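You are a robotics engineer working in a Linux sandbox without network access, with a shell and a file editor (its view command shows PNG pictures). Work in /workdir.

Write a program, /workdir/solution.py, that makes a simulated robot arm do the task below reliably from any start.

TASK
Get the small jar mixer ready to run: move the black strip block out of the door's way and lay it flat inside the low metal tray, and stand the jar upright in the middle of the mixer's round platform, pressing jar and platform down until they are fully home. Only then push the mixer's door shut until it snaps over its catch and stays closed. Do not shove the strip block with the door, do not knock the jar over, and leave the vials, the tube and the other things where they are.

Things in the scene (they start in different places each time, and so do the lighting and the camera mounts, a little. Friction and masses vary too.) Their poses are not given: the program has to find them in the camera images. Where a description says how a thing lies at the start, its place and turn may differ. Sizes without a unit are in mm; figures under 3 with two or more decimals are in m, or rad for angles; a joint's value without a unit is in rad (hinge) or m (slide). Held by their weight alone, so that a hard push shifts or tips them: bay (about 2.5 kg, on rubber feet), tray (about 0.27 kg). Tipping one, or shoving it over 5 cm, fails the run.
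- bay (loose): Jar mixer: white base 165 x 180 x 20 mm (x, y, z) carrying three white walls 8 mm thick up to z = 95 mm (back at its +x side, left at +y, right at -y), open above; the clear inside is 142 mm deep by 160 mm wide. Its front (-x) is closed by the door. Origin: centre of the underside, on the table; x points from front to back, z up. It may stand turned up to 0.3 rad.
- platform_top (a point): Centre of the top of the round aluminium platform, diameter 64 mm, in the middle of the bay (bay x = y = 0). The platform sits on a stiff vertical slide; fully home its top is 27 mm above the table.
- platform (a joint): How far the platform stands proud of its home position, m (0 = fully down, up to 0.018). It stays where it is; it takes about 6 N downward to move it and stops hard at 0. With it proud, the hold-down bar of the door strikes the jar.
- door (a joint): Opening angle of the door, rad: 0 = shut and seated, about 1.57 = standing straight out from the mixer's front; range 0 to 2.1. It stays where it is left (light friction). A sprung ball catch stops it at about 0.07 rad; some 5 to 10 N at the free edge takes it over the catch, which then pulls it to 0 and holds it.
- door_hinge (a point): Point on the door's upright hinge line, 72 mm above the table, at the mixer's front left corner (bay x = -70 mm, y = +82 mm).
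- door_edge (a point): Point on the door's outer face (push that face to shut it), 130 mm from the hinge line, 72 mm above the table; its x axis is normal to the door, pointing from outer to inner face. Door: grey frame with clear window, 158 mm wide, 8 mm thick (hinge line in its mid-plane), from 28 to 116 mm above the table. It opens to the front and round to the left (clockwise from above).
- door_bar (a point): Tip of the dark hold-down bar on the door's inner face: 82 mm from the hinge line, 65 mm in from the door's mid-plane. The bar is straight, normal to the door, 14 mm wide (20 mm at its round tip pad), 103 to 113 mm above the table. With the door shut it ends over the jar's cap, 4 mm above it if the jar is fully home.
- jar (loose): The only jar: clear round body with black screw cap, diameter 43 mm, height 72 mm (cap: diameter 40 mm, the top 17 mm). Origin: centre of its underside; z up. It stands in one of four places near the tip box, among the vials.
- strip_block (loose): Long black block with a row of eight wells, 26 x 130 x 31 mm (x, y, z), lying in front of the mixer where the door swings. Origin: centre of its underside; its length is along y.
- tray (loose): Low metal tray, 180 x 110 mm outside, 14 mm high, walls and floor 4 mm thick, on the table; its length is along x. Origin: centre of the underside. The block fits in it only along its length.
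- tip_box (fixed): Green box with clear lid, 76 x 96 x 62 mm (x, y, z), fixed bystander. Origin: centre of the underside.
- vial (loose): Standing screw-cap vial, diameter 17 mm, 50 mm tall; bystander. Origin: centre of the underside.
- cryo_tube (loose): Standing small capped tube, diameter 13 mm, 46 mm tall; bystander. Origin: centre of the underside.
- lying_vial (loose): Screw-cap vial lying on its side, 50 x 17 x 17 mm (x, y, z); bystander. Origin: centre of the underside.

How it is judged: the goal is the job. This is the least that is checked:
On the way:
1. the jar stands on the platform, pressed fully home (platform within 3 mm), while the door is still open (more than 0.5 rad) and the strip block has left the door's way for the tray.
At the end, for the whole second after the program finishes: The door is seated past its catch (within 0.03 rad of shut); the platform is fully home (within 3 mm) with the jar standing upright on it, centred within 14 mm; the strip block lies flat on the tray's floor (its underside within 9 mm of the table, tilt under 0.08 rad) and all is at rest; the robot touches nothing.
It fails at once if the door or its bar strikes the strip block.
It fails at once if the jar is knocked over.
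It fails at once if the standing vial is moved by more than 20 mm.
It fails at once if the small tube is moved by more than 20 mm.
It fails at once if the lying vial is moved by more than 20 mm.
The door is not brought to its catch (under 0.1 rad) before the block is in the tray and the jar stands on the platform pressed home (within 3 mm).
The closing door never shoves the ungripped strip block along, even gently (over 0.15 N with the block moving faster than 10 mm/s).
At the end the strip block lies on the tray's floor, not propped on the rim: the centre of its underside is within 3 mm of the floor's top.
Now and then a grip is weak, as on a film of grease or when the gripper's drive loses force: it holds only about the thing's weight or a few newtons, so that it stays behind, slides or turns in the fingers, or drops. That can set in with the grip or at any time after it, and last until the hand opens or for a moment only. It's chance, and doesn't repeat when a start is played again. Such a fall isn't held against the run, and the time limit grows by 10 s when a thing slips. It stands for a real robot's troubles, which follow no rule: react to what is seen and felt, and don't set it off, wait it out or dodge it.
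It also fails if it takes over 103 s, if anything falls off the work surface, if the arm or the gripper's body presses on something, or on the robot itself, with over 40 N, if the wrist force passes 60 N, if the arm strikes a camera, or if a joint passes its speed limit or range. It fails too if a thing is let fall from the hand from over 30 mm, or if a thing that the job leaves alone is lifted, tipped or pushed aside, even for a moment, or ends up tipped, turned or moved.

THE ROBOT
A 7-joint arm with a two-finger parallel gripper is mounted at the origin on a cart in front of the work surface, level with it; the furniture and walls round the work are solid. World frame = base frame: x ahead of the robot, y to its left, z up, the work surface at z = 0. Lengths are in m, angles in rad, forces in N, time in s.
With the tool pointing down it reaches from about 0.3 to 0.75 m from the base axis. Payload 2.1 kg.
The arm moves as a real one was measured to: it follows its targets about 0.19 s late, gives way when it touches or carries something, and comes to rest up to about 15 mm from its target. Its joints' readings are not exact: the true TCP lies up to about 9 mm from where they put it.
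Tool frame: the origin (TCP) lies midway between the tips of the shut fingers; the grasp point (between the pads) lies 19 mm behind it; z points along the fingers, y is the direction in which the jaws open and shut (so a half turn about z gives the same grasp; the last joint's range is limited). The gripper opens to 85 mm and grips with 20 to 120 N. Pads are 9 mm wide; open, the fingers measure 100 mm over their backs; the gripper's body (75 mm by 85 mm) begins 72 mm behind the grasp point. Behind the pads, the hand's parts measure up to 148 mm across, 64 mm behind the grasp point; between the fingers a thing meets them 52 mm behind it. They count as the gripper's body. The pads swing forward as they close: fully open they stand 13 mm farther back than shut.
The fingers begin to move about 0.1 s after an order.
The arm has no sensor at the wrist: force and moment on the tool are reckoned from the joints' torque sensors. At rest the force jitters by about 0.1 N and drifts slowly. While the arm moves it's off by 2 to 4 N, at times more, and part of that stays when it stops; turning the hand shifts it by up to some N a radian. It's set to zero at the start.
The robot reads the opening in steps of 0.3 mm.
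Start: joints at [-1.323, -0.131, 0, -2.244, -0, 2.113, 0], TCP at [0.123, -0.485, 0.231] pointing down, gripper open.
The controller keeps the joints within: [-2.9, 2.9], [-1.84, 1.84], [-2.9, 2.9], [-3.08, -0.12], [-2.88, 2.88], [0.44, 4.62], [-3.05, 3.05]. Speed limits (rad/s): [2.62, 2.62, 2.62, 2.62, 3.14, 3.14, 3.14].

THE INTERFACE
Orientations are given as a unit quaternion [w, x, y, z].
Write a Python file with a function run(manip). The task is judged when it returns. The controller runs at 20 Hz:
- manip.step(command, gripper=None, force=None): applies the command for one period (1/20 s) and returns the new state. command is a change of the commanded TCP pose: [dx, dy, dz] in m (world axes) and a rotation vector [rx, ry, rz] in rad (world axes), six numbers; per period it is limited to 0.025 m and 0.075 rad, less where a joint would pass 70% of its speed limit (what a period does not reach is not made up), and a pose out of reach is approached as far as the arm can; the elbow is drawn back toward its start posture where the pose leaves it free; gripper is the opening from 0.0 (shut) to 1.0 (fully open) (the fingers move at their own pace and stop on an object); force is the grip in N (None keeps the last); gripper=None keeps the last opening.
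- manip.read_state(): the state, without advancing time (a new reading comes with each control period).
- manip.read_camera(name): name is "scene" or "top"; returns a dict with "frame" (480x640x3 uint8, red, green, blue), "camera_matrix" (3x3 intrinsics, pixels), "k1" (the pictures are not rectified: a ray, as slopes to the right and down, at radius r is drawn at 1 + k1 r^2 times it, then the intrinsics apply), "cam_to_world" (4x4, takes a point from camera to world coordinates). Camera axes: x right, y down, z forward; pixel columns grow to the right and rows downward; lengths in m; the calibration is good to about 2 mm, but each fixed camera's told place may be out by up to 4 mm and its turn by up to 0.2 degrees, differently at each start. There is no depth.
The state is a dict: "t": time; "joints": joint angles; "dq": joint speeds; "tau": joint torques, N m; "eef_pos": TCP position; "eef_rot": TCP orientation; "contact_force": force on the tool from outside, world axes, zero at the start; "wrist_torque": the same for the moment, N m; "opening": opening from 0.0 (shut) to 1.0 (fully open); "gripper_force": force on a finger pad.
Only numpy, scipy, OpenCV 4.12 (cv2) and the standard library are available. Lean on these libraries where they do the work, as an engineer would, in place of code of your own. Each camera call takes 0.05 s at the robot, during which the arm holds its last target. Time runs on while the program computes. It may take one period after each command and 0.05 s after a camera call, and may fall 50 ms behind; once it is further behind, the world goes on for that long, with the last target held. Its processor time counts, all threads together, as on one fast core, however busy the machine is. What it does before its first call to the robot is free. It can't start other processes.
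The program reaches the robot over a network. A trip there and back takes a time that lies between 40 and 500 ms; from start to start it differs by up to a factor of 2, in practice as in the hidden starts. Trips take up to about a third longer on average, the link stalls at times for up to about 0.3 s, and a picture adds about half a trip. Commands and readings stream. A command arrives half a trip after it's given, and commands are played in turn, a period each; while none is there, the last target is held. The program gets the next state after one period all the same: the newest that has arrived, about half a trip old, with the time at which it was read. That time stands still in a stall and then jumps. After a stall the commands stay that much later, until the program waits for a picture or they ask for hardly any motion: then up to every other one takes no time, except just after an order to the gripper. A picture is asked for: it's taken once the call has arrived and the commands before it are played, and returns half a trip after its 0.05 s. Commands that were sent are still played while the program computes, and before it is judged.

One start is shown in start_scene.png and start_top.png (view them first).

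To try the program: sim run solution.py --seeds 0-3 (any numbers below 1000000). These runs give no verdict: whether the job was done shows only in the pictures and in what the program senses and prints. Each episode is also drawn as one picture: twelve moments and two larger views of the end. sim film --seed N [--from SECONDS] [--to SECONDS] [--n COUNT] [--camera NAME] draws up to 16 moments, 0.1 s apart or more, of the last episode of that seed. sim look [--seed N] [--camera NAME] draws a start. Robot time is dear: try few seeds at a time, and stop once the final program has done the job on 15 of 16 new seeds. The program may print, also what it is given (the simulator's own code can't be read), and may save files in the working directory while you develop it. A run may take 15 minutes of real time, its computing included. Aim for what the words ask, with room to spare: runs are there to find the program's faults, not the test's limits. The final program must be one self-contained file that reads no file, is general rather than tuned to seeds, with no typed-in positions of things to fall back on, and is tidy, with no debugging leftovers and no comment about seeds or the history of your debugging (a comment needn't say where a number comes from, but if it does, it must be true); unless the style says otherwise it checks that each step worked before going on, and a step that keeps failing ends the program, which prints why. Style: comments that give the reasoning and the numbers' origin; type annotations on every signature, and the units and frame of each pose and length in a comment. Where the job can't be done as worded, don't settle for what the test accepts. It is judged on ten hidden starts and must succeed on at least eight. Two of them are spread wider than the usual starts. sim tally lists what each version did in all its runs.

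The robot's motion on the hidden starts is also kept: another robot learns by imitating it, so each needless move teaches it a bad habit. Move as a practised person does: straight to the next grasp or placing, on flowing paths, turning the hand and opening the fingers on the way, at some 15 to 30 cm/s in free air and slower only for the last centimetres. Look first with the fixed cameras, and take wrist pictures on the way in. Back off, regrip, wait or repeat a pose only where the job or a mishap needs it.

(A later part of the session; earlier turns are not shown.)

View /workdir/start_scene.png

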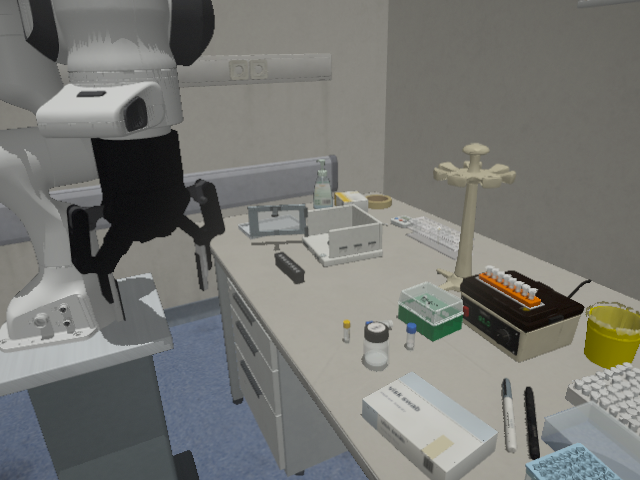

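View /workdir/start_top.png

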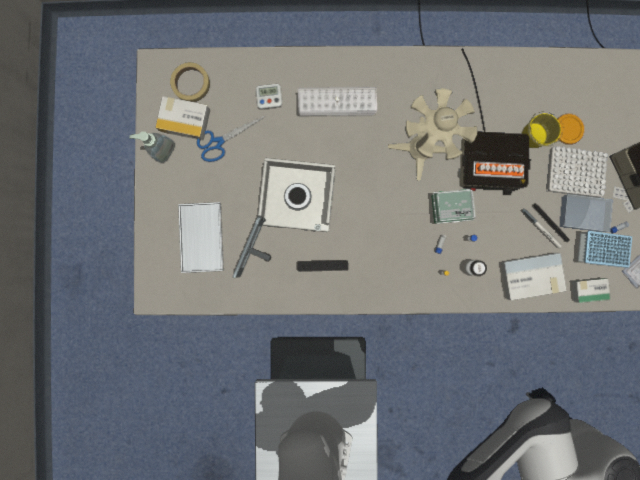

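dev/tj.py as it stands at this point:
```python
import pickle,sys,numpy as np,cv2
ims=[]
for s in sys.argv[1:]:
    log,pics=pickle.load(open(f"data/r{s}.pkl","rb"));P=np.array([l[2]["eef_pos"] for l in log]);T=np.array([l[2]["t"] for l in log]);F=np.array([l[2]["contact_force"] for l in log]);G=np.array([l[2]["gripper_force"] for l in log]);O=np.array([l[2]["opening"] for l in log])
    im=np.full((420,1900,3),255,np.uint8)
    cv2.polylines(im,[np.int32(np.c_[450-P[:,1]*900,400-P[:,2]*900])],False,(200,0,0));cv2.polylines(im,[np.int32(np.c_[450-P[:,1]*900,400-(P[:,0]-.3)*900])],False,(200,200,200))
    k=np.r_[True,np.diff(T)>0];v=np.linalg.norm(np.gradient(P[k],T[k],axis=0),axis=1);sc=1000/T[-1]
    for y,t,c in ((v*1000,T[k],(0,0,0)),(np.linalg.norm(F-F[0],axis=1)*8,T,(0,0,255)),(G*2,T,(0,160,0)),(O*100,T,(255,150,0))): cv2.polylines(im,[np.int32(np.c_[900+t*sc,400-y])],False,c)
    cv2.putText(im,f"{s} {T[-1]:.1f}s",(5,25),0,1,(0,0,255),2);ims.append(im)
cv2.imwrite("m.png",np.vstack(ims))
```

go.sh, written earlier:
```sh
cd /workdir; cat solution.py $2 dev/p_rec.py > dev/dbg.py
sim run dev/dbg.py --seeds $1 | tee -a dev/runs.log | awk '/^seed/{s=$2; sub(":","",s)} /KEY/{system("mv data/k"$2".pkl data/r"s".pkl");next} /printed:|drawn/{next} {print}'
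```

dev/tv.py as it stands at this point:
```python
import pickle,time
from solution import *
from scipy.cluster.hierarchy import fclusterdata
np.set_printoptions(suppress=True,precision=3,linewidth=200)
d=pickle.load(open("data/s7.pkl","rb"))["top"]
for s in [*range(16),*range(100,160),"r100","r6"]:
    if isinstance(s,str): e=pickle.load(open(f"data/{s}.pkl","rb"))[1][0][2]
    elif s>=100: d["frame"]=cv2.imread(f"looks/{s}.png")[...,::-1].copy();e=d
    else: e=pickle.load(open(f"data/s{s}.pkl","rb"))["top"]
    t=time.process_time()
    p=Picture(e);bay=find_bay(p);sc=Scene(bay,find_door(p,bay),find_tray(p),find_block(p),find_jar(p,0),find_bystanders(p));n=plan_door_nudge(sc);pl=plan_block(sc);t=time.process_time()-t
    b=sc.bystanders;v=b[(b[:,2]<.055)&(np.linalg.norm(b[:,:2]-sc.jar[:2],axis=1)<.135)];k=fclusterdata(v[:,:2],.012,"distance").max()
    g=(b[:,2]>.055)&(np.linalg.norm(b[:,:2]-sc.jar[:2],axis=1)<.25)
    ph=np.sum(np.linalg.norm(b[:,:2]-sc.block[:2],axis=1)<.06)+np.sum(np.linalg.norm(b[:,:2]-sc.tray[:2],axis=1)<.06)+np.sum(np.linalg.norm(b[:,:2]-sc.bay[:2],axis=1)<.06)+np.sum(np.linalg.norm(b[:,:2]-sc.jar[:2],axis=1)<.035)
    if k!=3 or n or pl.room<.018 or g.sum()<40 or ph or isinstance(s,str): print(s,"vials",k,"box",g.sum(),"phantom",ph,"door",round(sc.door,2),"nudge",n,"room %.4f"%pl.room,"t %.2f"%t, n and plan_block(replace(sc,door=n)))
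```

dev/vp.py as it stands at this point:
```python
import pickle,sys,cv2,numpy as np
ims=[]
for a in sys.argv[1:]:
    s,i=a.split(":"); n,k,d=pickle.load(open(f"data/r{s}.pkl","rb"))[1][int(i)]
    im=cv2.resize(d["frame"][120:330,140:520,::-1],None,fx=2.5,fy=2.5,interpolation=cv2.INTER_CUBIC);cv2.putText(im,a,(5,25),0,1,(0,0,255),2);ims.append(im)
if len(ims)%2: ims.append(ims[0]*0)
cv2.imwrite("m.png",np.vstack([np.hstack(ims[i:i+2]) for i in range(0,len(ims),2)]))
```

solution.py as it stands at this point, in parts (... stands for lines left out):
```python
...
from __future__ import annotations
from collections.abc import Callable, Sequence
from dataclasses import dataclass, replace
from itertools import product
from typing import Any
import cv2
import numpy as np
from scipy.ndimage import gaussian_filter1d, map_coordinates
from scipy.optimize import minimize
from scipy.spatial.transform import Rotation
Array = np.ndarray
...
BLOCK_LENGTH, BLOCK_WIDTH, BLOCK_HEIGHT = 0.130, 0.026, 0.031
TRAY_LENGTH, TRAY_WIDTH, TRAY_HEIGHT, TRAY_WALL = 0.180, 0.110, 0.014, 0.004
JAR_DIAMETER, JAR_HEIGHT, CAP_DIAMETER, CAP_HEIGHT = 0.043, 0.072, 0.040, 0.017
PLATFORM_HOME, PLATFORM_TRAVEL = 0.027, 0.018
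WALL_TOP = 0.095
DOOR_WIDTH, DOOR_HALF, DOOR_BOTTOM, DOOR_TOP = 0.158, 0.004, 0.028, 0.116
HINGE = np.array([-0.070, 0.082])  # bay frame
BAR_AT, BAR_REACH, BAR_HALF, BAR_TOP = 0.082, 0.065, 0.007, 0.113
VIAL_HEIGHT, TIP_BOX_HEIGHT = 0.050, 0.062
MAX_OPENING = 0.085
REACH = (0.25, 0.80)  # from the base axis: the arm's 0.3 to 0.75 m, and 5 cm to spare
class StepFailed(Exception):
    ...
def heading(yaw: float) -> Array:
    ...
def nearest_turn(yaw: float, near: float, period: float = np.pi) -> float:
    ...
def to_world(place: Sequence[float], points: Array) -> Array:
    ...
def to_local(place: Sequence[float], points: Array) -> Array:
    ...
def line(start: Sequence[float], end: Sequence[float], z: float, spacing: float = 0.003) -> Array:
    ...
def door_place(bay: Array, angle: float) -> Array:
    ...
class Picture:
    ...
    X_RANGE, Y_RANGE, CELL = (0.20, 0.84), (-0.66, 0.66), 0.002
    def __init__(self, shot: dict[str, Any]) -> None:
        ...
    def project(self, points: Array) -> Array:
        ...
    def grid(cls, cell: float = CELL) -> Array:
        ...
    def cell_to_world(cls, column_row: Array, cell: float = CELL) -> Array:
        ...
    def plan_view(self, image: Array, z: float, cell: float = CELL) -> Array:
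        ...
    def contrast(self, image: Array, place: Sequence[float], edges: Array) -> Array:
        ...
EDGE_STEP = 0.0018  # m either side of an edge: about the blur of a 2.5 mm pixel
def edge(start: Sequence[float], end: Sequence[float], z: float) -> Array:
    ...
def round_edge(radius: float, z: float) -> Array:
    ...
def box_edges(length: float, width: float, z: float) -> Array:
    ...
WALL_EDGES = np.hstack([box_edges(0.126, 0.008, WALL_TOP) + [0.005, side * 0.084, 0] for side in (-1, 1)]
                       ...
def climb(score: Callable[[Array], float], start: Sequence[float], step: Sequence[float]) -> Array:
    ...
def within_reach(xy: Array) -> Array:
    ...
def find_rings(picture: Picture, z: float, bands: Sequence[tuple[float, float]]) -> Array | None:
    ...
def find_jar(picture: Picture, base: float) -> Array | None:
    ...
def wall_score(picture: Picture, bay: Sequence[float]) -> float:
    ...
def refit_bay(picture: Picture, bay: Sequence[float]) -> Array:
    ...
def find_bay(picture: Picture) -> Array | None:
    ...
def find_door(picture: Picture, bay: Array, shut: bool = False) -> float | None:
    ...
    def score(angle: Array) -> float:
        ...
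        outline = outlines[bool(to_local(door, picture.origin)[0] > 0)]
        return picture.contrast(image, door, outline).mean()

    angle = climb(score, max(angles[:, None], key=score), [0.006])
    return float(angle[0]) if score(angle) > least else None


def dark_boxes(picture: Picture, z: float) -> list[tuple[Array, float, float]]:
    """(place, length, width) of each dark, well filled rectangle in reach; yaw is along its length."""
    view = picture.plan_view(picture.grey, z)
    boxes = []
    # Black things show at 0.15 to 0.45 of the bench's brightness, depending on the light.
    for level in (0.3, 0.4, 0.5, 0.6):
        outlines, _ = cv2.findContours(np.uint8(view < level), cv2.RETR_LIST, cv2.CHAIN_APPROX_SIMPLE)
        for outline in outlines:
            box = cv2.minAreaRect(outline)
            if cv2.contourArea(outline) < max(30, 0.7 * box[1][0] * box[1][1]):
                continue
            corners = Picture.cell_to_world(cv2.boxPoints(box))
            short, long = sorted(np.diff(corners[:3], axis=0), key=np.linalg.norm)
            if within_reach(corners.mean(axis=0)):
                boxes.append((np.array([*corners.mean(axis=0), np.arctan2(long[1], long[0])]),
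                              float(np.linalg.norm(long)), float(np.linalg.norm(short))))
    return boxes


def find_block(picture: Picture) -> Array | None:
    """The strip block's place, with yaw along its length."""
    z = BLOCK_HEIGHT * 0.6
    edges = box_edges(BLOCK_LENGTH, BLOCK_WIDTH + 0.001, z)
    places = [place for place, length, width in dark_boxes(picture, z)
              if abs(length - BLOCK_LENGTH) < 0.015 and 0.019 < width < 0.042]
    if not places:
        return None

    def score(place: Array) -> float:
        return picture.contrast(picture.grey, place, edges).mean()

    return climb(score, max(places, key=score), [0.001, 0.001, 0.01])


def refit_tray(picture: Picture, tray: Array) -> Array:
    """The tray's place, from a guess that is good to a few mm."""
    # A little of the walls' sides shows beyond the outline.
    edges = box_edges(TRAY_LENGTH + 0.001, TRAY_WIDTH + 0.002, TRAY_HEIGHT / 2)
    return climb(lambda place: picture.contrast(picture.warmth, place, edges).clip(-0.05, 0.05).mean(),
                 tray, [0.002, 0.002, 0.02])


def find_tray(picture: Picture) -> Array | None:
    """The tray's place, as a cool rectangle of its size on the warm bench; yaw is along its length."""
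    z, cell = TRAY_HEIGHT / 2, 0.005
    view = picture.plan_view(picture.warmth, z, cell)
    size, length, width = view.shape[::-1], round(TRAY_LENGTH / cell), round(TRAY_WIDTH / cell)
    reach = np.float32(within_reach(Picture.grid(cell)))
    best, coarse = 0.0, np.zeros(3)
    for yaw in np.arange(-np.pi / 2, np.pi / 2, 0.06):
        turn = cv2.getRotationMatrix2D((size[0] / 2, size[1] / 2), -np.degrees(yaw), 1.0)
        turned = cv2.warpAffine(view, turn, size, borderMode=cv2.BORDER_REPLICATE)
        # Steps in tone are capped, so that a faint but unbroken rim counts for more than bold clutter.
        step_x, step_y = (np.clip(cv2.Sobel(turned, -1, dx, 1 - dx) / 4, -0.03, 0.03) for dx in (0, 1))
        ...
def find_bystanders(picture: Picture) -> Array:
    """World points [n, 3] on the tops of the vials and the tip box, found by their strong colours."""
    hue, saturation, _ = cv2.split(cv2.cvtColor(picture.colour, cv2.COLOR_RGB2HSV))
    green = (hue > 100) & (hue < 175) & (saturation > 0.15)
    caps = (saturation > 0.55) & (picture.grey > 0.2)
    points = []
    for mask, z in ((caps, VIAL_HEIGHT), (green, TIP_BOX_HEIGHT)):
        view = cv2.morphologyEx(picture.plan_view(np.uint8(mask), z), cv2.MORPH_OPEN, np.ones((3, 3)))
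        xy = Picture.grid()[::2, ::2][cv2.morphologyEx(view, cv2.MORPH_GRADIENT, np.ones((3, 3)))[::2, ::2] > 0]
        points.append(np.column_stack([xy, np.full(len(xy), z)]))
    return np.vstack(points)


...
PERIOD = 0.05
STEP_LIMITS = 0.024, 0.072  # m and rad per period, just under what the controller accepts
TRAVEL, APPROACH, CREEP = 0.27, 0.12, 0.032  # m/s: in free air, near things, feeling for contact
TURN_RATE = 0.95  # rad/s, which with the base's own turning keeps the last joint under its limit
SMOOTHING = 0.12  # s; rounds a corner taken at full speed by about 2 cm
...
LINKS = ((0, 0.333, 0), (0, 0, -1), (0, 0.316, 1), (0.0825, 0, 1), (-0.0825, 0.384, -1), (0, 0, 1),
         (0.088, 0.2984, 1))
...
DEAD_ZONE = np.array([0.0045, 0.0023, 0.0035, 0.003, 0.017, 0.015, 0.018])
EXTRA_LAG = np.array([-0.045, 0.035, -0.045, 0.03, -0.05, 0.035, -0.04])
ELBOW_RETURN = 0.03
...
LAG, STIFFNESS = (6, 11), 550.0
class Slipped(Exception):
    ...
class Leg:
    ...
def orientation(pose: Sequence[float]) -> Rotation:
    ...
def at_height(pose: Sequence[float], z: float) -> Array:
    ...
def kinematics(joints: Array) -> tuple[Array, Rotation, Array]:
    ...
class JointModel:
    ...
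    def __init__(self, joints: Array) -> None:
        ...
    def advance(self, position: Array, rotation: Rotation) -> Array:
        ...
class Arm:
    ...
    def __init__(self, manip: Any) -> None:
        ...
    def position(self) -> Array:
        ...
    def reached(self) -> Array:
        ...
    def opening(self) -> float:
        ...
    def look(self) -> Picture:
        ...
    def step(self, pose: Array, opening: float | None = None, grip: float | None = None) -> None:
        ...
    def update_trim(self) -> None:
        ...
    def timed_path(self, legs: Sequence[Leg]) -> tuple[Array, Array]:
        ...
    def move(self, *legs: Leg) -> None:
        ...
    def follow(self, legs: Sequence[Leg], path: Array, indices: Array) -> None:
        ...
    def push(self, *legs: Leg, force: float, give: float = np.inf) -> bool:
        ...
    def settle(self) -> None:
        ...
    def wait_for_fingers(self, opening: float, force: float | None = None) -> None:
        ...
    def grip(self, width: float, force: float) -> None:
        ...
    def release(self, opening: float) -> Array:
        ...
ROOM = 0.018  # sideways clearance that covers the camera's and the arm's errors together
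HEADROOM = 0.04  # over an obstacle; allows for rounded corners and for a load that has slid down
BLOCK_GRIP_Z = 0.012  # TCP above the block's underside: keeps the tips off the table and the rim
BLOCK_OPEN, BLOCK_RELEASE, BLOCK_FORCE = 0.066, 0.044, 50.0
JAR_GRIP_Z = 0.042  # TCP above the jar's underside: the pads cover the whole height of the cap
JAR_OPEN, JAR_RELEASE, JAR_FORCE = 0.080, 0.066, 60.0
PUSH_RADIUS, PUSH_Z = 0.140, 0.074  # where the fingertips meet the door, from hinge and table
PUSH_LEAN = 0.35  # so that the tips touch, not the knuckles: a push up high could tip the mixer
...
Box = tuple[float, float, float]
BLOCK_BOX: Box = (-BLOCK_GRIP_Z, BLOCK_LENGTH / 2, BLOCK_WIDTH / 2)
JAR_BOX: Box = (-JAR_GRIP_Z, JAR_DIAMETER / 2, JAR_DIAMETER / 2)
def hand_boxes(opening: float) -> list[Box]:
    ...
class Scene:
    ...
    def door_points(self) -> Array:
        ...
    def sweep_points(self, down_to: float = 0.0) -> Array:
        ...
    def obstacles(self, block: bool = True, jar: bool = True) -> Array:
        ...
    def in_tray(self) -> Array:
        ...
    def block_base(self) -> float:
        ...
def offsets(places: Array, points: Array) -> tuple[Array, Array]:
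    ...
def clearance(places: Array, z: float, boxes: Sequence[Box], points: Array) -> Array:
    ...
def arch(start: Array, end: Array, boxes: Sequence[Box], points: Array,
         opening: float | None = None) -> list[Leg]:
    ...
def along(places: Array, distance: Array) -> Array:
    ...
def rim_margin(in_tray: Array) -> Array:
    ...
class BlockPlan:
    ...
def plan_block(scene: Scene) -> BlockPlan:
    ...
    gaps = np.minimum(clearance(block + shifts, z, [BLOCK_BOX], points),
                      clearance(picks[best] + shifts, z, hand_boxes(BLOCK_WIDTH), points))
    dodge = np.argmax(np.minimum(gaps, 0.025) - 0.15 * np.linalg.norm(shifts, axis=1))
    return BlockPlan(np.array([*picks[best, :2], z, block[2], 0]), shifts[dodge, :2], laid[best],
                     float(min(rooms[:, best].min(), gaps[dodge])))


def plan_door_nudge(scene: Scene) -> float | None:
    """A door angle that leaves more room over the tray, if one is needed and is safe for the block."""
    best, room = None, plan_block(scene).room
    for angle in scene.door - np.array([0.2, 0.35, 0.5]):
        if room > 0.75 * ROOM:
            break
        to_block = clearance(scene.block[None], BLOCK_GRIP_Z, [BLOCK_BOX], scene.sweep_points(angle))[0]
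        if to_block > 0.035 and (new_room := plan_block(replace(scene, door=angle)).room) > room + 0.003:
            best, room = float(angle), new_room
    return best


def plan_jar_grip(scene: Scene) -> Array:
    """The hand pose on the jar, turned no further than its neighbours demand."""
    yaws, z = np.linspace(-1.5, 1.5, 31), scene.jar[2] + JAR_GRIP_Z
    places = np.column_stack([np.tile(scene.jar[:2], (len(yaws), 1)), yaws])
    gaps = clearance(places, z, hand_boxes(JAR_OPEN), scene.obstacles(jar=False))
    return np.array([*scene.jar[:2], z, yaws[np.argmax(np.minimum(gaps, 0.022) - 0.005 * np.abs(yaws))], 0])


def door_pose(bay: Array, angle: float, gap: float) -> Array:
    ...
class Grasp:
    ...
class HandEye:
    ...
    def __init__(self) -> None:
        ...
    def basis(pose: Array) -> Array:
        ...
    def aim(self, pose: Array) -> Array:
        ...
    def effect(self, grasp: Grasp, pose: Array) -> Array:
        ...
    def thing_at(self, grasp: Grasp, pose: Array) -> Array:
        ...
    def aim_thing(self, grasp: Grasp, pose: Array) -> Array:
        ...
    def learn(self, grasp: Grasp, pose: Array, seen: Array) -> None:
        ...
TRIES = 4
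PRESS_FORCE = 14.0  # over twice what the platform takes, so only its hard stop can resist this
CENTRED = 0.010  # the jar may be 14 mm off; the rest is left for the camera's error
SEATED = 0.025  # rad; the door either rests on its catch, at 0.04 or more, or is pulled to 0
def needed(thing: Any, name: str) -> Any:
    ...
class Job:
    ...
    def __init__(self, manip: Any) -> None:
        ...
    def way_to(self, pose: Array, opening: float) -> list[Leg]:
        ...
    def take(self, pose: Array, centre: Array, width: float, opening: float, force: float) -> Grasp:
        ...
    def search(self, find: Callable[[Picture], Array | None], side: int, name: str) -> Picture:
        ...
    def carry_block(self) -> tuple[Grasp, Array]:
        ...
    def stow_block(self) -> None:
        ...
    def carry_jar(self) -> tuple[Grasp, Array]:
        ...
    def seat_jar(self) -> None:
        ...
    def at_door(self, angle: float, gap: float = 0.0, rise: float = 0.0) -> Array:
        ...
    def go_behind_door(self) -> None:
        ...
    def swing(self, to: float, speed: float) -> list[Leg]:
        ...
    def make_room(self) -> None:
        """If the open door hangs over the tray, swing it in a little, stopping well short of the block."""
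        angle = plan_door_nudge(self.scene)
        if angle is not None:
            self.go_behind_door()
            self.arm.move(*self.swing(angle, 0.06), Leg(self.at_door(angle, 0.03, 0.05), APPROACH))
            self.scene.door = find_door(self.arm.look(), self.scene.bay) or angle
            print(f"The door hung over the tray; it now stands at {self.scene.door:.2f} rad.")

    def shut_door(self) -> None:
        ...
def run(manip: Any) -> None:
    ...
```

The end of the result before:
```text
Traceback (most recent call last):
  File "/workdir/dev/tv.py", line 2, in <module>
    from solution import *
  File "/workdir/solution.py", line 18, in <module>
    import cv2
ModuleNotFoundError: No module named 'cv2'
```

```bash
cd /workdir; sed -i '1a import sys; sys.path.insert(0,"/workdir")' dev/tv.py; python3 dev/tv.py
```

```text
6 vials 3 box 124 phantom 0 door 1.91 nudge 1.7136875000000014 room 0.0130 t 0.40 BlockPlan(pick=array([ 0.512, -0.035,  0.012, -1.868,  0.   ]), dodge=array([0., 0.]), laid=array([0.466, 0.235, 0.238]), room=0.018)
7 vials 3 box 0 phantom 0 door 1.63 nudge None room 0.0180 t 0.34 None
8 vials 4 box 136 phantom 0 door 1.87 nudge None room 0.0180 t 0.39 None
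100 vials 3 box 0 phantom 0 door 1.89 nudge 1.6917500000000012 room 0.0099 t 0.38 BlockPlan(pick=array([ 0.454, -0.024,  0.012, -2.059,  0.   ]), dodge=array([-0.01 , -0.006]), laid=array([0.505, 0.236, 0.011]), room=0.018)
116 vials 3 box 16 phantom 0 door 1.7 nudge None room 0.0180 t 0.39 None
122 vials 2 box 83 phantom 0 door 1.84 nudge None room 0.0180 t 0.34 None
125 vials 2 box 121 phantom 0 door 1.54 nudge None room 0.0180 t 0.26 None
128 vials 3 box 151 phantom 0 door 1.52 nudge None room 0.0173 t 0.25 None
138 vials 2 box 57 phantom 0 door 1.85 nudge None room 0.0180 t 0.37 None
147 vials 3 box 4 phantom 0 door 1.81 nudge None room 0.0180 t 0.31 None
r100 vials 3 box 0 phantom 0 door 1.91 nudge 1.7060000000000013 room 0.0109 t 0.45 BlockPlan(pick=array([ 0.469, -0.029,  0.012, -2.035,  0.   ]), dodge=array([-0.01 , -0.006]), laid=array([0.514, 0.236, 0.04 ]), room=0.018)
r6 vials 3 box 124 phantom 0 door 1.91 nudge 1.7136875000000014 room 0.0130 t 0.41 BlockPlan(pick=array([ 0.512, -0.035,  0.012, -1.868,  0.   ]), dodge=array([0., 0.]), laid=array([0.466, 0.235, 0.238]), room=0.018)
```

```bash
cd /workdir; python3 - <<'E'
s=open("solution.py").read()
s=s.replace("if room > 0.75 * ROOM:","if room > ROOM * 2 / 3:")
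a=s.index("    hue, saturation, _ ="); b=s.index("    points = []\n    for mask")
s=s[:a]+'''    # Colours are taken relative to the bench's, which cancels the tint of the light.
    colour = picture.colour / np.median(picture.plan_view(picture.colour, 0.0, cell=0.02), axis=(0, 1))
    green = (colour[..., 1] > 1.1 * colour[..., 0]) & (colour[..., 1] > colour[..., 2]) & (picture.grey > 0.3)
    caps = (colour.max(axis=2) > 1.7 * colour.min(axis=2)) & (picture.grey > 0.25)
'''+s[b:]
s=s.replace('''    points = []
    for mask, z in ((caps, VIAL_HEIGHT), (green, TIP_BOX_HEIGHT)):
        view = cv2.morphologyEx(picture.plan_view(np.uint8(mask), z), cv2.MORPH_OPEN, np.ones((3, 3)))
        xy = Picture.grid()[::2, ::2][cv2.morphologyEx(view, cv2.MORPH_GRADIENT, np.ones((3, 3)))[::2, ::2] > 0]
''','''    points, kernel = [], np.ones((3, 3))
    for mask, z in ((caps, VIAL_HEIGHT), (green, TIP_BOX_HEIGHT)):
        patches = cv2.morphologyEx(picture.plan_view(np.uint8(mask), z), cv2.MORPH_OPEN, kernel)
        outlines = cv2.morphologyEx(patches, cv2.MORPH_GRADIENT, kernel)
        xy = Picture.grid()[::2, ::2][outlines[::2, ::2] > 0]
''')
open("solution.py","w").write(s)
E
sed -i 's/or ph or/or ph or len(b)>1100 or/; s/"phantom",ph,/"phantom",ph,len(b),/' dev/tv.py; python3 dev/tv.py
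```

```text
6 vials 3 box 212 phantom 0 717 door 1.91 nudge None room 0.0130 t 0.38 None
8 vials 4 box 55 phantom 0 7955 door 1.87 nudge None room 0.0180 t 0.45 None
100 vials 3 box 96 phantom 0 539 door 1.89 nudge 1.6917500000000012 room 0.0099 t 0.41 BlockPlan(pick=array([ 0.454, -0.024,  0.012, -2.059,  0.   ]), dodge=array([-0.01 , -0.006]), laid=array([0.505, 0.236, 0.011]), room=0.018)
124 vials 4 box 141 phantom 0 717 door 1.75 nudge None room 0.0180 t 0.36 None
128 vials 3 box 185 phantom 0 744 door 1.52 nudge None room 0.0173 t 0.35 None
159 vials 3 box 18 phantom 0 557 door 1.91 nudge None room 0.0180 t 0.43 None
r100 vials 3 box 68 phantom 0 560 door 1.91 nudge 1.7060000000000013 room 0.0109 t 0.40 BlockPlan(pick=array([ 0.469, -0.029,  0.012, -2.035,  0.   ]), dodge=array([-0.01 , -0.006]), laid=array([0.514, 0.236, 0.04 ]), room=0.018)
r6 vials 3 box 212 phantom 0 717 door 1.91 nudge None room 0.0130 t 0.43 None
```

```bash
cd /workdir; sed -i 's/> 1.7 \* colour.min/> 1.85 * colour.min/' solution.py; python3 dev/tv.py | cut -c1-90
cat > dev/inj.py <<'E'

MODE = "@M"
_step = Arm.step
_S = {"on": False, "done": False, "n": 0}
def _inj(self, pose, opening=None, grip=None):
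    w = self.held; z = self.position[2]
    blk = w is not None and w < 0.03; jar = w is not None and w > 0.03
    if not _S["done"] and not _S["on"]:
        go = {"bstay": blk, "bdrop": blk and self.position[1] > 0.2 and z < 0.09, "jstay": jar, "jslide": jar and self.position[0] > 0.58 and z < 0.088, "jdrop": jar and z > 0.075}.get(MODE)
        if go: _S.update(on=True, z=z); opening = w + 0.005; print("INJECT", self.state["t"], self.position)
    elif _S["on"]:
        _S["n"] += 1
        if opening is not None: _S.update(on=False, done=True)
        elif (MODE in ("bstay", "jstay") and z > _S["z"] + 0.035) or (MODE in ("bdrop", "jdrop") and _S["n"] > 7):
            _S.update(on=False, done=True); opening = 0.0
    _step(self, pose, opening, grip)
Arm.step = _inj
if MODE == "off":
    _aim = HandEye.aim_thing; _c = []
    def _a(self, g, p):
        _c.append(1); r = _aim(self, g, p)
        return r + ([0.026, 0, 0, 0, 0] if len(_c) == 1 else [0.0, 0.013, 0, 0, 0] if len(_c) == 3 else 0)
    HandEye.aim_thing = _a
    _push = Arm.push; _p = []
    def _pp(self, *l, force, give=np.inf):
        if give < 1 and not _p: _p.append(1); force = 3
        return _push(self, *l, force=force, give=give)
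    Arm.push = _pp
E
i=20; for m in bstay jstay jslide off bdrop jdrop; do sed "s/@M/$m/" dev/inj.py > dev/i.py; echo == $m; bash dev/go.sh $i dev/i.py; i=$((i+1)); done; bash dev/go.sh 100; python3 dev/tj.py 20 21 22 23 100
```

View /workdir/m.png

```text
6 vials 3 box 212 phantom 0 713 door 1.91 nudge None room 0.0130 t 0.30 None
8 vials 4 box 55 phantom 0 597 door 1.87 nudge None room 0.0180 t 0.41 None
100 vials 3 box 96 phantom 0 457 door 1.89 nudge 1.6917500000000012 room 0.0099 t 0.45 Blo
128 vials 3 box 185 phantom 0 734 door 1.52 nudge None room 0.0173 t 0.28 None
159 vials 3 box 18 phantom 0 529 door 1.91 nudge None room 0.0180 t 0.39 None
r100 vials 3 box 68 phantom 0 460 door 1.91 nudge 1.7060000000000013 room 0.0109 t 0.41 Bl
r6 vials 3 box 212 phantom 0 713 door 1.91 nudge None room 0.0130 t 0.41 None
== bstay
seed 20: ran (32.81 s, 0.09 s of it while the program computed)
  peaks (forces smoothed over 0.04 s; joint_speed as a share of its limit): {'wrist_N': 21.5, 'joint_speed': 0.51}
    INJECT 4.075 [ 0.476 -0.152  0.014]
    The strip block slipped.
    The strip block lies 13 mm clear of the tray's walls.
    The jar is pressed home, 4 mm from the platform's middle.
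    The door stands at 0.002 rad.
1 run
== jstay
seed 21: ran (37.37 s, 0.23 s of it while the program computed)
  peaks (forces smoothed over 0.04 s; joint_speed as a share of its limit): {'wrist_N': 21.81, 'joint_speed': 0.56}
    The door hung over the tray; it now stands at 1.62 rad.
    The strip block lies 12 mm clear of the tray's walls.
    INJECT 18.4417 [ 0.413 -0.246  0.045]
    The jar slipped.
    The jar is pressed home, 5 mm from the platform's middle.
    The door stands at 0.014 rad.
1 run
== jslide
seed 22: ran (35.62 s, 0.21 s of it while the program computed)
  peaks (forces smoothed over 0.04 s; joint_speed as a share of its limit): {'wrist_N': 19.12, 'joint_speed': 0.49}
    The strip block lies 18 mm clear of the tray's walls.
    INJECT 16.225 [0.687 0.1   0.085]
    The jar slipped.
    The jar is pressed home, 3 mm from the platform's middle.
    The door stands at 0.007 rad.
1 run
== off
seed 23: ran (44.78 s, 0.21 s of it while the program computed)
  peaks (forces smoothed over 0.04 s; joint_speed as a share of its limit): {'wrist_N': 26.4, 'joint_speed': 0.54}
    The strip block lies -1 mm clear of the tray's walls.
    The strip block lies 21 mm clear of the tray's walls.
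    The jar is pressed home, 15 mm from the platform's middle.
    The jar is pressed home, 6 mm from the platform's middle.
    The door stands at 0.077 rad.
    The door stands at 0.011 rad.
1 run
== bdrop
seed 24: ran (26.32 s, 0.19 s of it while the program computed)
  peaks (forces smoothed over 0.04 s; joint_speed as a share of its limit): {'wrist_N': 19.97, 'joint_speed': 0.47}
    INJECT 6.7 [0.598 0.3   0.084]
    The strip block lies 16 mm clear of the tray's walls.
    The jar is pressed home, 2 mm from the platform's middle.
    The door stands at 0.008 rad.
1 run
== jdrop
seed 25: ran (21.86 s, 0.16 s of it while the program computed)
  peaks (forces smoothed over 0.04 s; joint_speed as a share of its limit): {'wrist_N': 6.11, 'joint_speed': 0.32}
    The strip block lies 12 mm clear of the tray's walls.
    INJECT 14.475 [ 0.462 -0.293  0.084]
    The jar slipped.
    Stopped: the upright jar was lost from the fingers and is not to be seen.
1 run
seed 100: ran (32.82 s, 0.17 s of it while the program computed)
  peaks (forces smoothed over 0.04 s; joint_speed as a share of its limit): {'wrist_N': 21.06, 'joint_speed': 0.56}
    The door hung over the tray; it now stands at 1.66 rad.
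    The strip block lies 9 mm clear of the tray's walls.
    The jar is pressed home, 2 mm from the platform's middle.
    The door stands at 0.010 rad.
1 run
```

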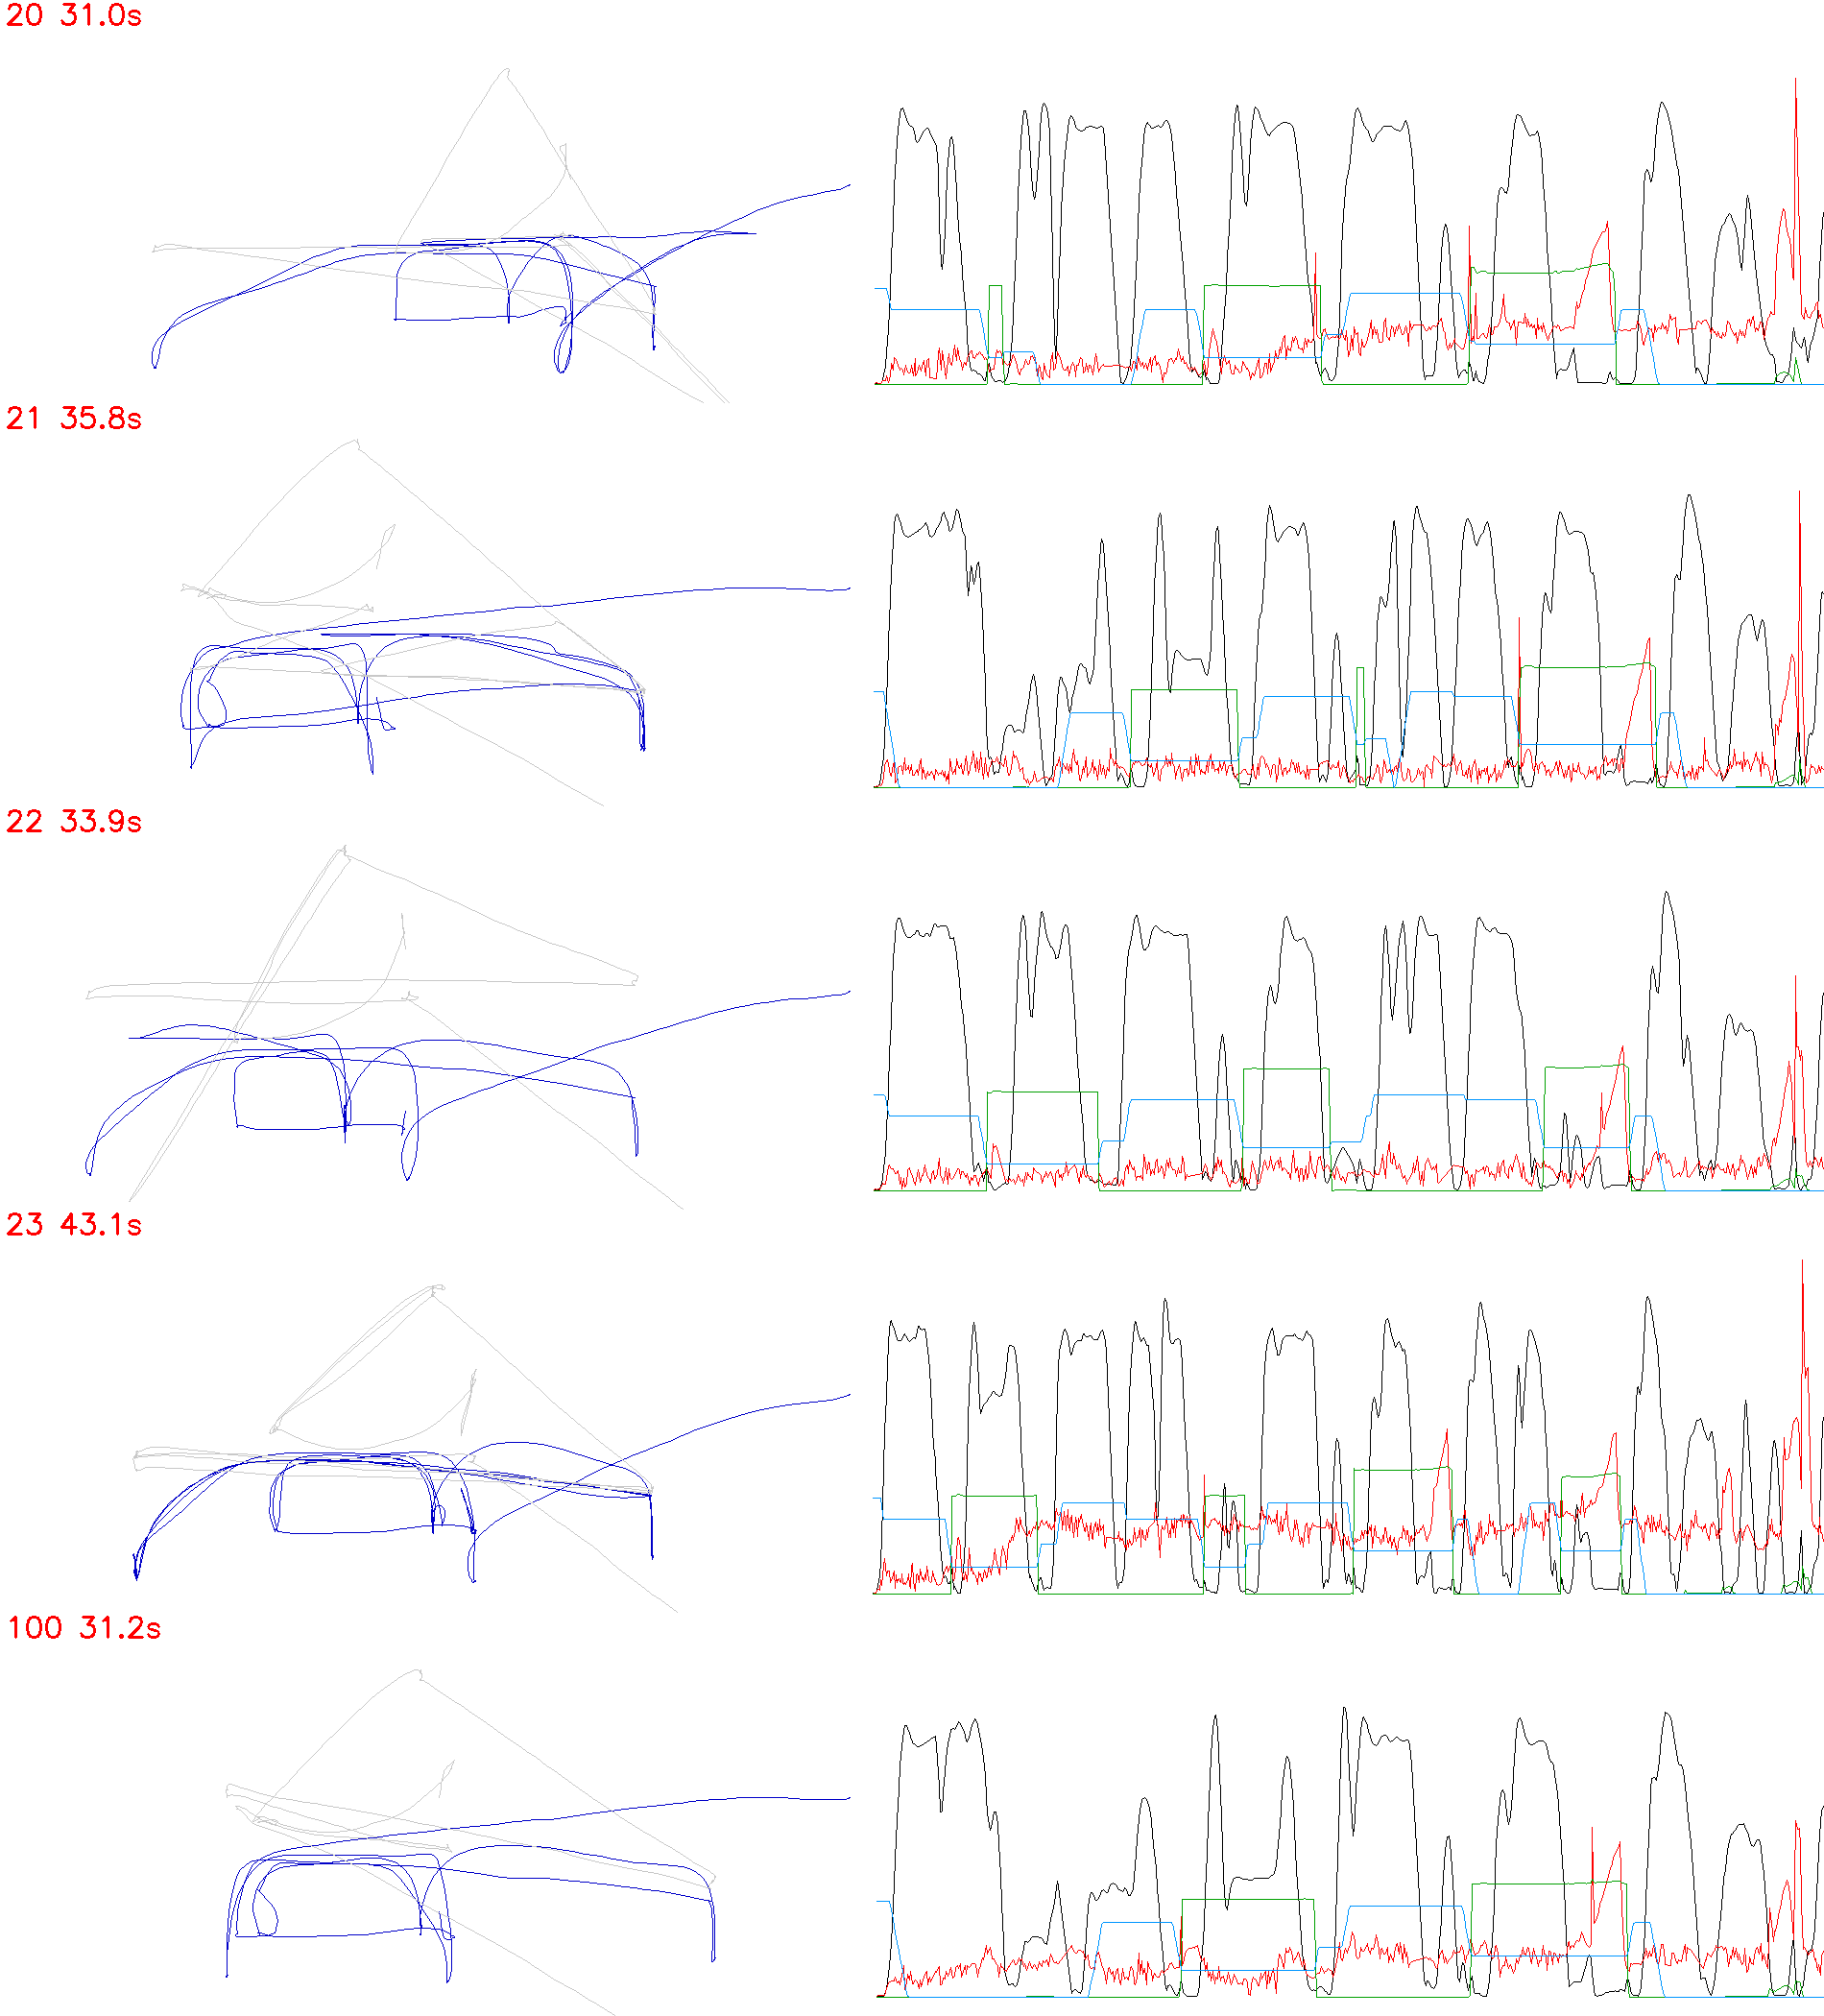

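```bash
cd /workdir; python3 dev/vp.py 25:0 25:2 21:0 21:1 21:2 21:-1; sim film --seed 25 --from 14.5 --to 16.5 --n 12 --camera scene
```

View /workdir/m.png

```text
picture: /workdir/pics/part_1_25.png
```

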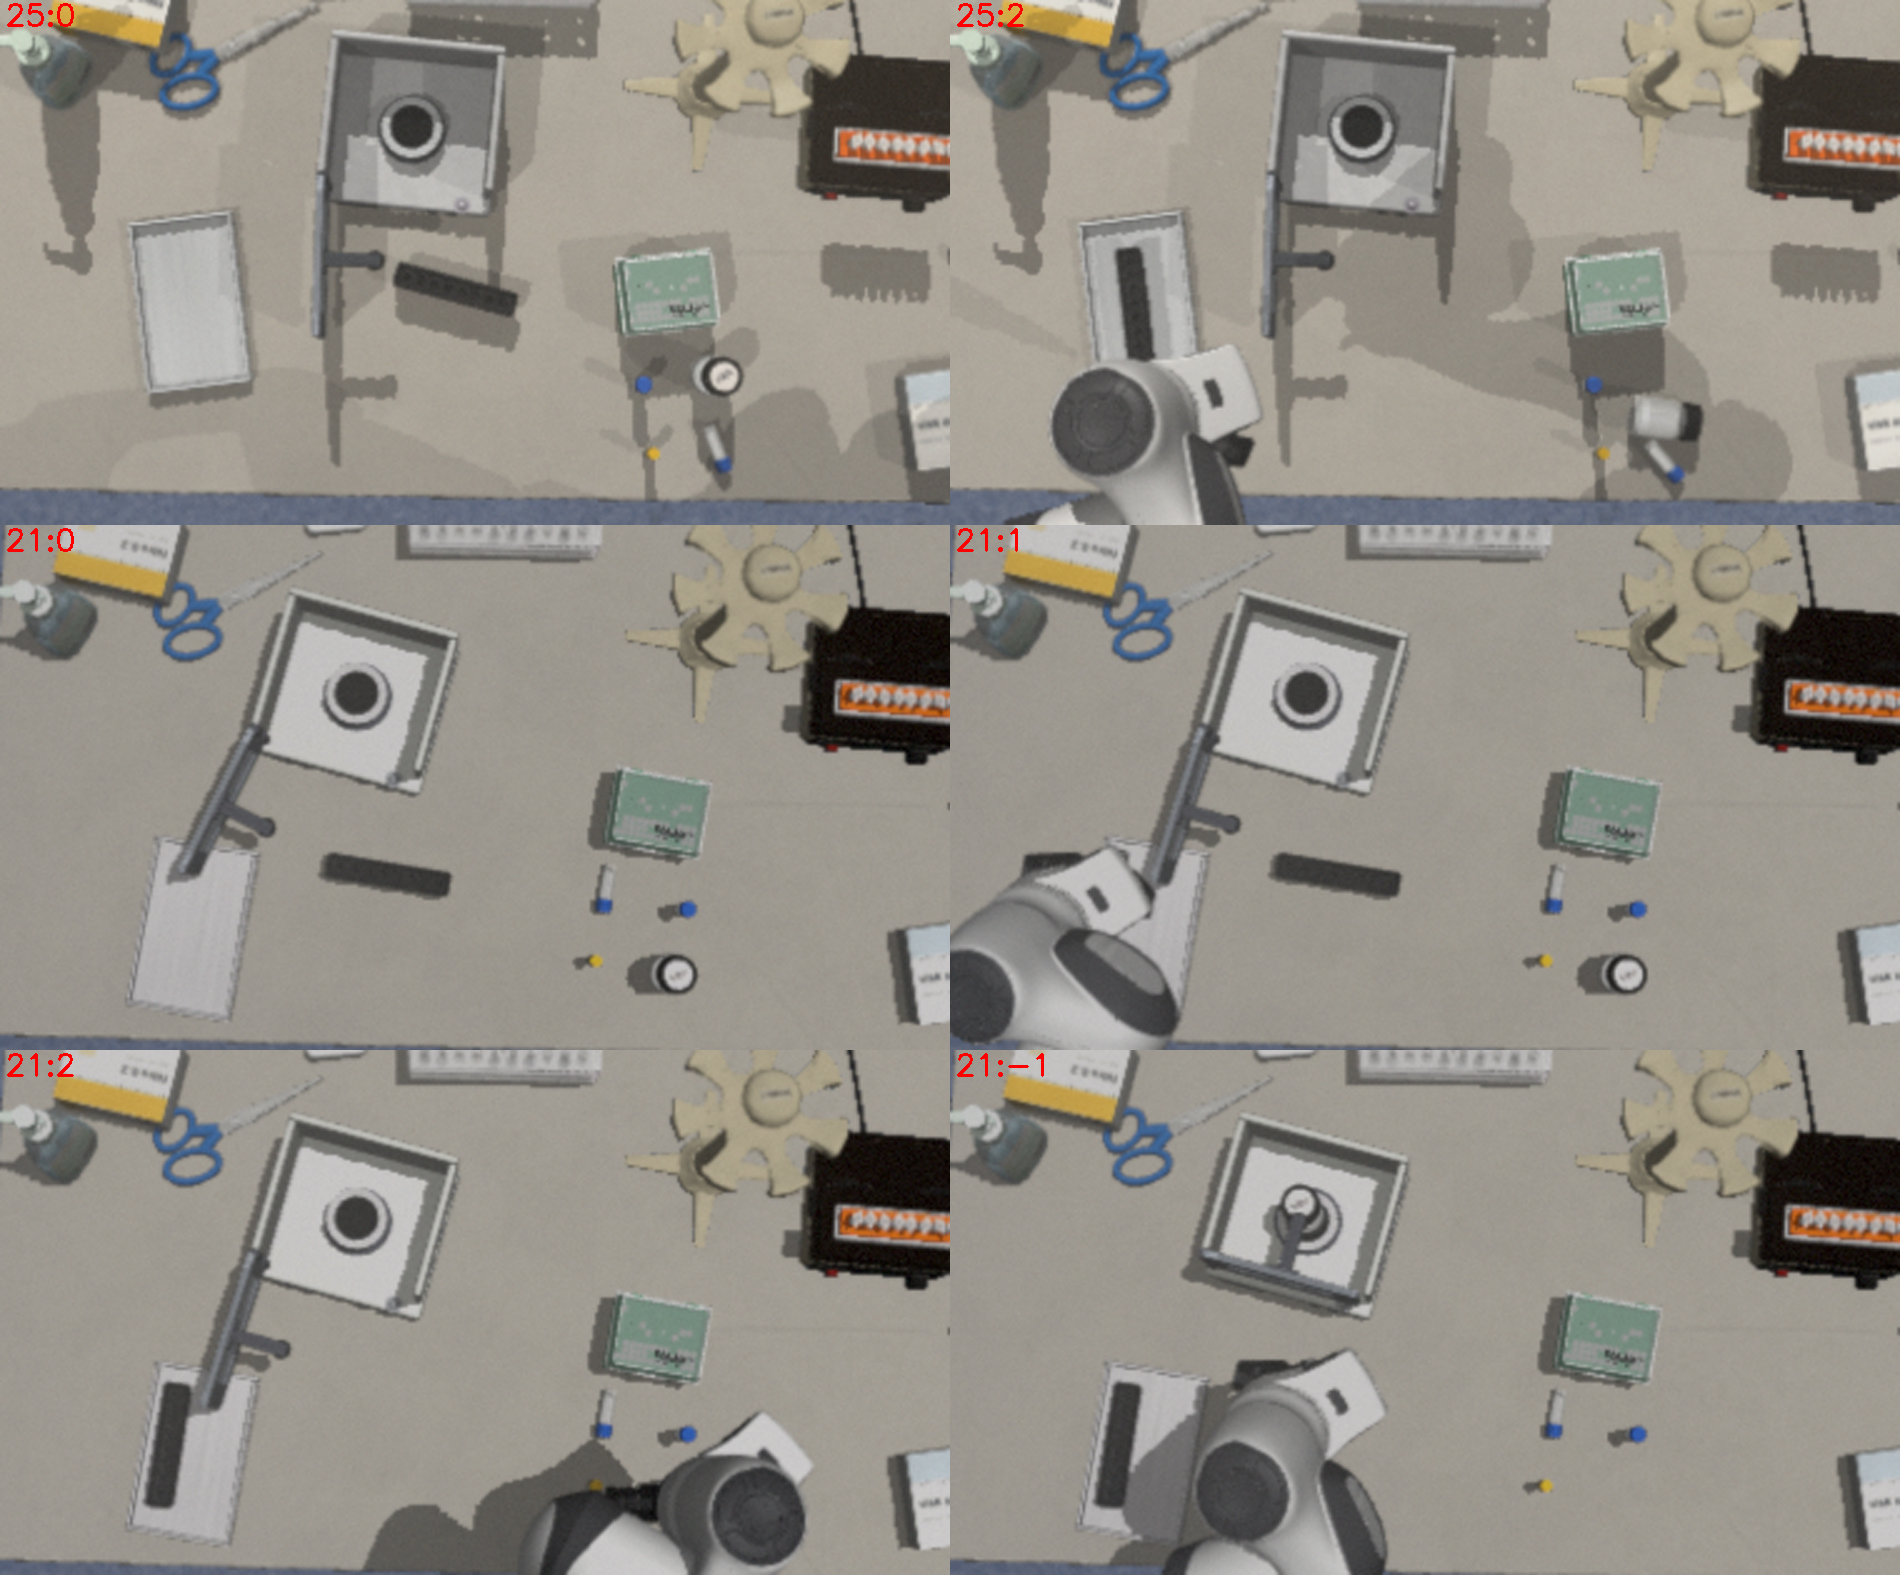

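```bash
cd /workdir; python3 - <<'E'
s=open("solution.py").read()
a=s.index("def dark_boxes"); b=s.index("def refit_tray")
s=s[:a]+'''def find_block(picture: Picture) -> Array | None:
    """The strip block's place, as a dark rectangle of its size; yaw is along its length."""
    z = BLOCK_HEIGHT * 0.6  # its outline is partly the top's and partly the underside's
    view = picture.plan_view(picture.grey, z)
    # The block shows at 0.15 to 0.45 of the bench's brightness, depending on the light. Where the
    # door's bar or the like runs into it, dropping all that is under 22 mm wide parts the two.
    masks = [np.uint8(view < level) for level in (0.3, 0.4, 0.5, 0.6)]
    disc = cv2.getStructuringElement(cv2.MORPH_ELLIPSE, (11, 11))
    places = []
    for mask in masks + [cv2.morphologyEx(mask, cv2.MORPH_OPEN, disc) for mask in masks]:
        for outline in cv2.findContours(mask, cv2.RETR_LIST, cv2.CHAIN_APPROX_SIMPLE)[0]:
            box = cv2.minAreaRect(outline)
            width, length = np.sort(box[1]) * Picture.CELL
            filled = cv2.contourArea(outline) > 0.7 * box[1][0] * box[1][1]
            if filled and abs(length - BLOCK_LENGTH) < 0.02 and 0.019 < width < 0.042:
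                corners = Picture.cell_to_world(cv2.boxPoints(box))
                side = max(np.diff(corners[:3], axis=0), key=np.linalg.norm)
                places.append(np.array([*corners.mean(axis=0), np.arctan2(side[1], side[0])]))
    places = [place for place in places if within_reach(place[:2])]
    if not places:
        return None
    edges = box_edges(BLOCK_LENGTH, BLOCK_WIDTH + 0.001, z)

    def score(place: Array) -> float:
        return picture.contrast(picture.grey, place, edges).mean()

    return climb(score, max(places, key=score), [0.001, 0.001, 0.01])


'''+s[b:]
a=s.index("def plan_door_nudge"); b=s.index("def plan_jar_grip")
s=s[:a]+'''def plan_door_nudge(scene: Scene) -> float | None:
    """A door angle that leaves more room over the tray, if one is needed and is safe for the block."""
    best, room = None, plan_block(scene).room
    if room > ROOM * 2 / 3:
        return None
    for angle in scene.door - np.array([0.2, 0.35, 0.5]):
        to_block = clearance(scene.block[None], BLOCK_GRIP_Z, [BLOCK_BOX], scene.sweep_points(angle))[0]
        if to_block < 0.035 or room > ROOM - 0.002:
            break
        if (new_room := plan_block(replace(scene, door=angle)).room) > room + 0.002:
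            best, room = float(angle), new_room
    return best


'''+s[b:]
s=s.replace('''        angle = plan_door_nudge(self.scene)
        if angle is not None:
            self.go_behind_door()
''','''        for _ in range(2):  # the fingers may leave it a little short of the planned angle
            angle = plan_door_nudge(self.scene)
            if angle is None:
                return
            self.go_behind_door()
''')
open("solution.py","w").write(s)
E
python3 dev/tv.py | cut -c1-90
cat > dev/t3.py <<'E'
import pickle,sys; sys.path.insert(0,"/workdir")
from solution import *
np.set_printoptions(suppress=True,precision=3,linewidth=200)
for s in (0,6,11,15):
    e=pickle.load(open(f"data/s{s}.pkl","rb"))["top"];p=Picture(e);b=find_block(p);bay=find_bay(p);dp=door_place(bay,find_door(p,bay))
    col=e["frame"][tuple(p.project(to_world(dp,np.array([.04,-.082,.113]))).round().astype(int)[::-1])].tolist()
    for off in ((.06,.0),(.05,.012),(.07,-.01)):
        f=e["frame"].copy();P=p.project(to_world(b,np.array([[*off,.03],[off[0]+.06,off[1]+.04,.03]]))).round().astype(int);cv2.line(f,tuple(P[0]),tuple(P[1]),col,5);cv2.circle(f,tuple(P[0]),4,col,-1)
        c=find_block(Picture({**e,"frame":f}));print(s,None if c is None else (c-b)*1000)
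for s in (21,100):
    pics=pickle.load(open(f"data/r{s}.pkl","rb"))[1];p=Picture(pics[0][2]);bay=find_bay(p);sc=Scene(bay,find_door(p,bay),find_tray(p),find_block(p),find_jar(p,0),find_bystanders(p))
    print(s,sc.door,plan_block(sc).room,plan_door_nudge(sc));sc.door=find_door(Picture(pics[1][2]),bay);print(sc.door,plan_block(sc).room)
d=pickle.load(open("data/s0.pkl","rb"));ims=[]
for n in ("top","scene"):
    p=Picture(d[n]);im=cv2.resize(d[n]["frame"][...,::-1],None,fx=2,fy=2)
    for z,c in ((.25,(255,0,0)),(.3,(0,0,255))):
        for x in (.7,.75,.8):
            for y in (-.2,-.25,-.3): cv2.circle(im,tuple((p.project(np.array([x,y,z]))*2).astype(int)),3,c,-1)
    ims.append(im[100:560,620:1120])
cv2.imwrite("m.png",np.hstack(ims))
E
python3 dev/t3.py
```

View /workdir/m.png

```text
6 vials 3 box 212 phantom 0 713 door 1.91 nudge None room 0.0130 t 0.39 None
8 vials 4 box 55 phantom 0 597 door 1.87 nudge None room 0.0180 t 0.41 None
100 vials 3 box 96 phantom 0 457 door 1.89 nudge 1.6917500000000012 room 0.0099 t 0.35 Blo
128 vials 3 box 185 phantom 0 734 door 1.52 nudge None room 0.0173 t 0.27 None
159 vials 3 box 18 phantom 0 529 door 1.91 nudge None room 0.0180 t 0.26 None
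r100 vials 3 box 68 phantom 0 460 door 1.91 nudge 1.7060000000000013 room 0.0109 t 0.27 Bl
r6 vials 3 box 212 phantom 0 713 door 1.91 nudge None room 0.0130 t 0.38 None
0 [-0.037 -1.163  2.371]
0 [-0.111  0.211  7.264]
0 [-0.016 -1.193 -1.905]
6 [0.012 0.152 0.343]
6 [0.02  0.257 0.353]
6 [-0.056 -0.299 -3.404]
11 [0.026 0.13  0.548]
11 [-0.053  0.27   3.42 ]
11 [ 0.034 -0.014 -0.666]
15 [-0.021 -0.061  0.039]
15 [-0.065  0.003  1.98 ]
15 [ 0.004 -0.052 -0.259]
21 1.7740000000000011 0.00516651930946162 1.5740000000000012
1.622125000000001 0.018
100 1.9060000000000012 0.010854693614464494 1.7060000000000013
1.661500000000001 0.018
```

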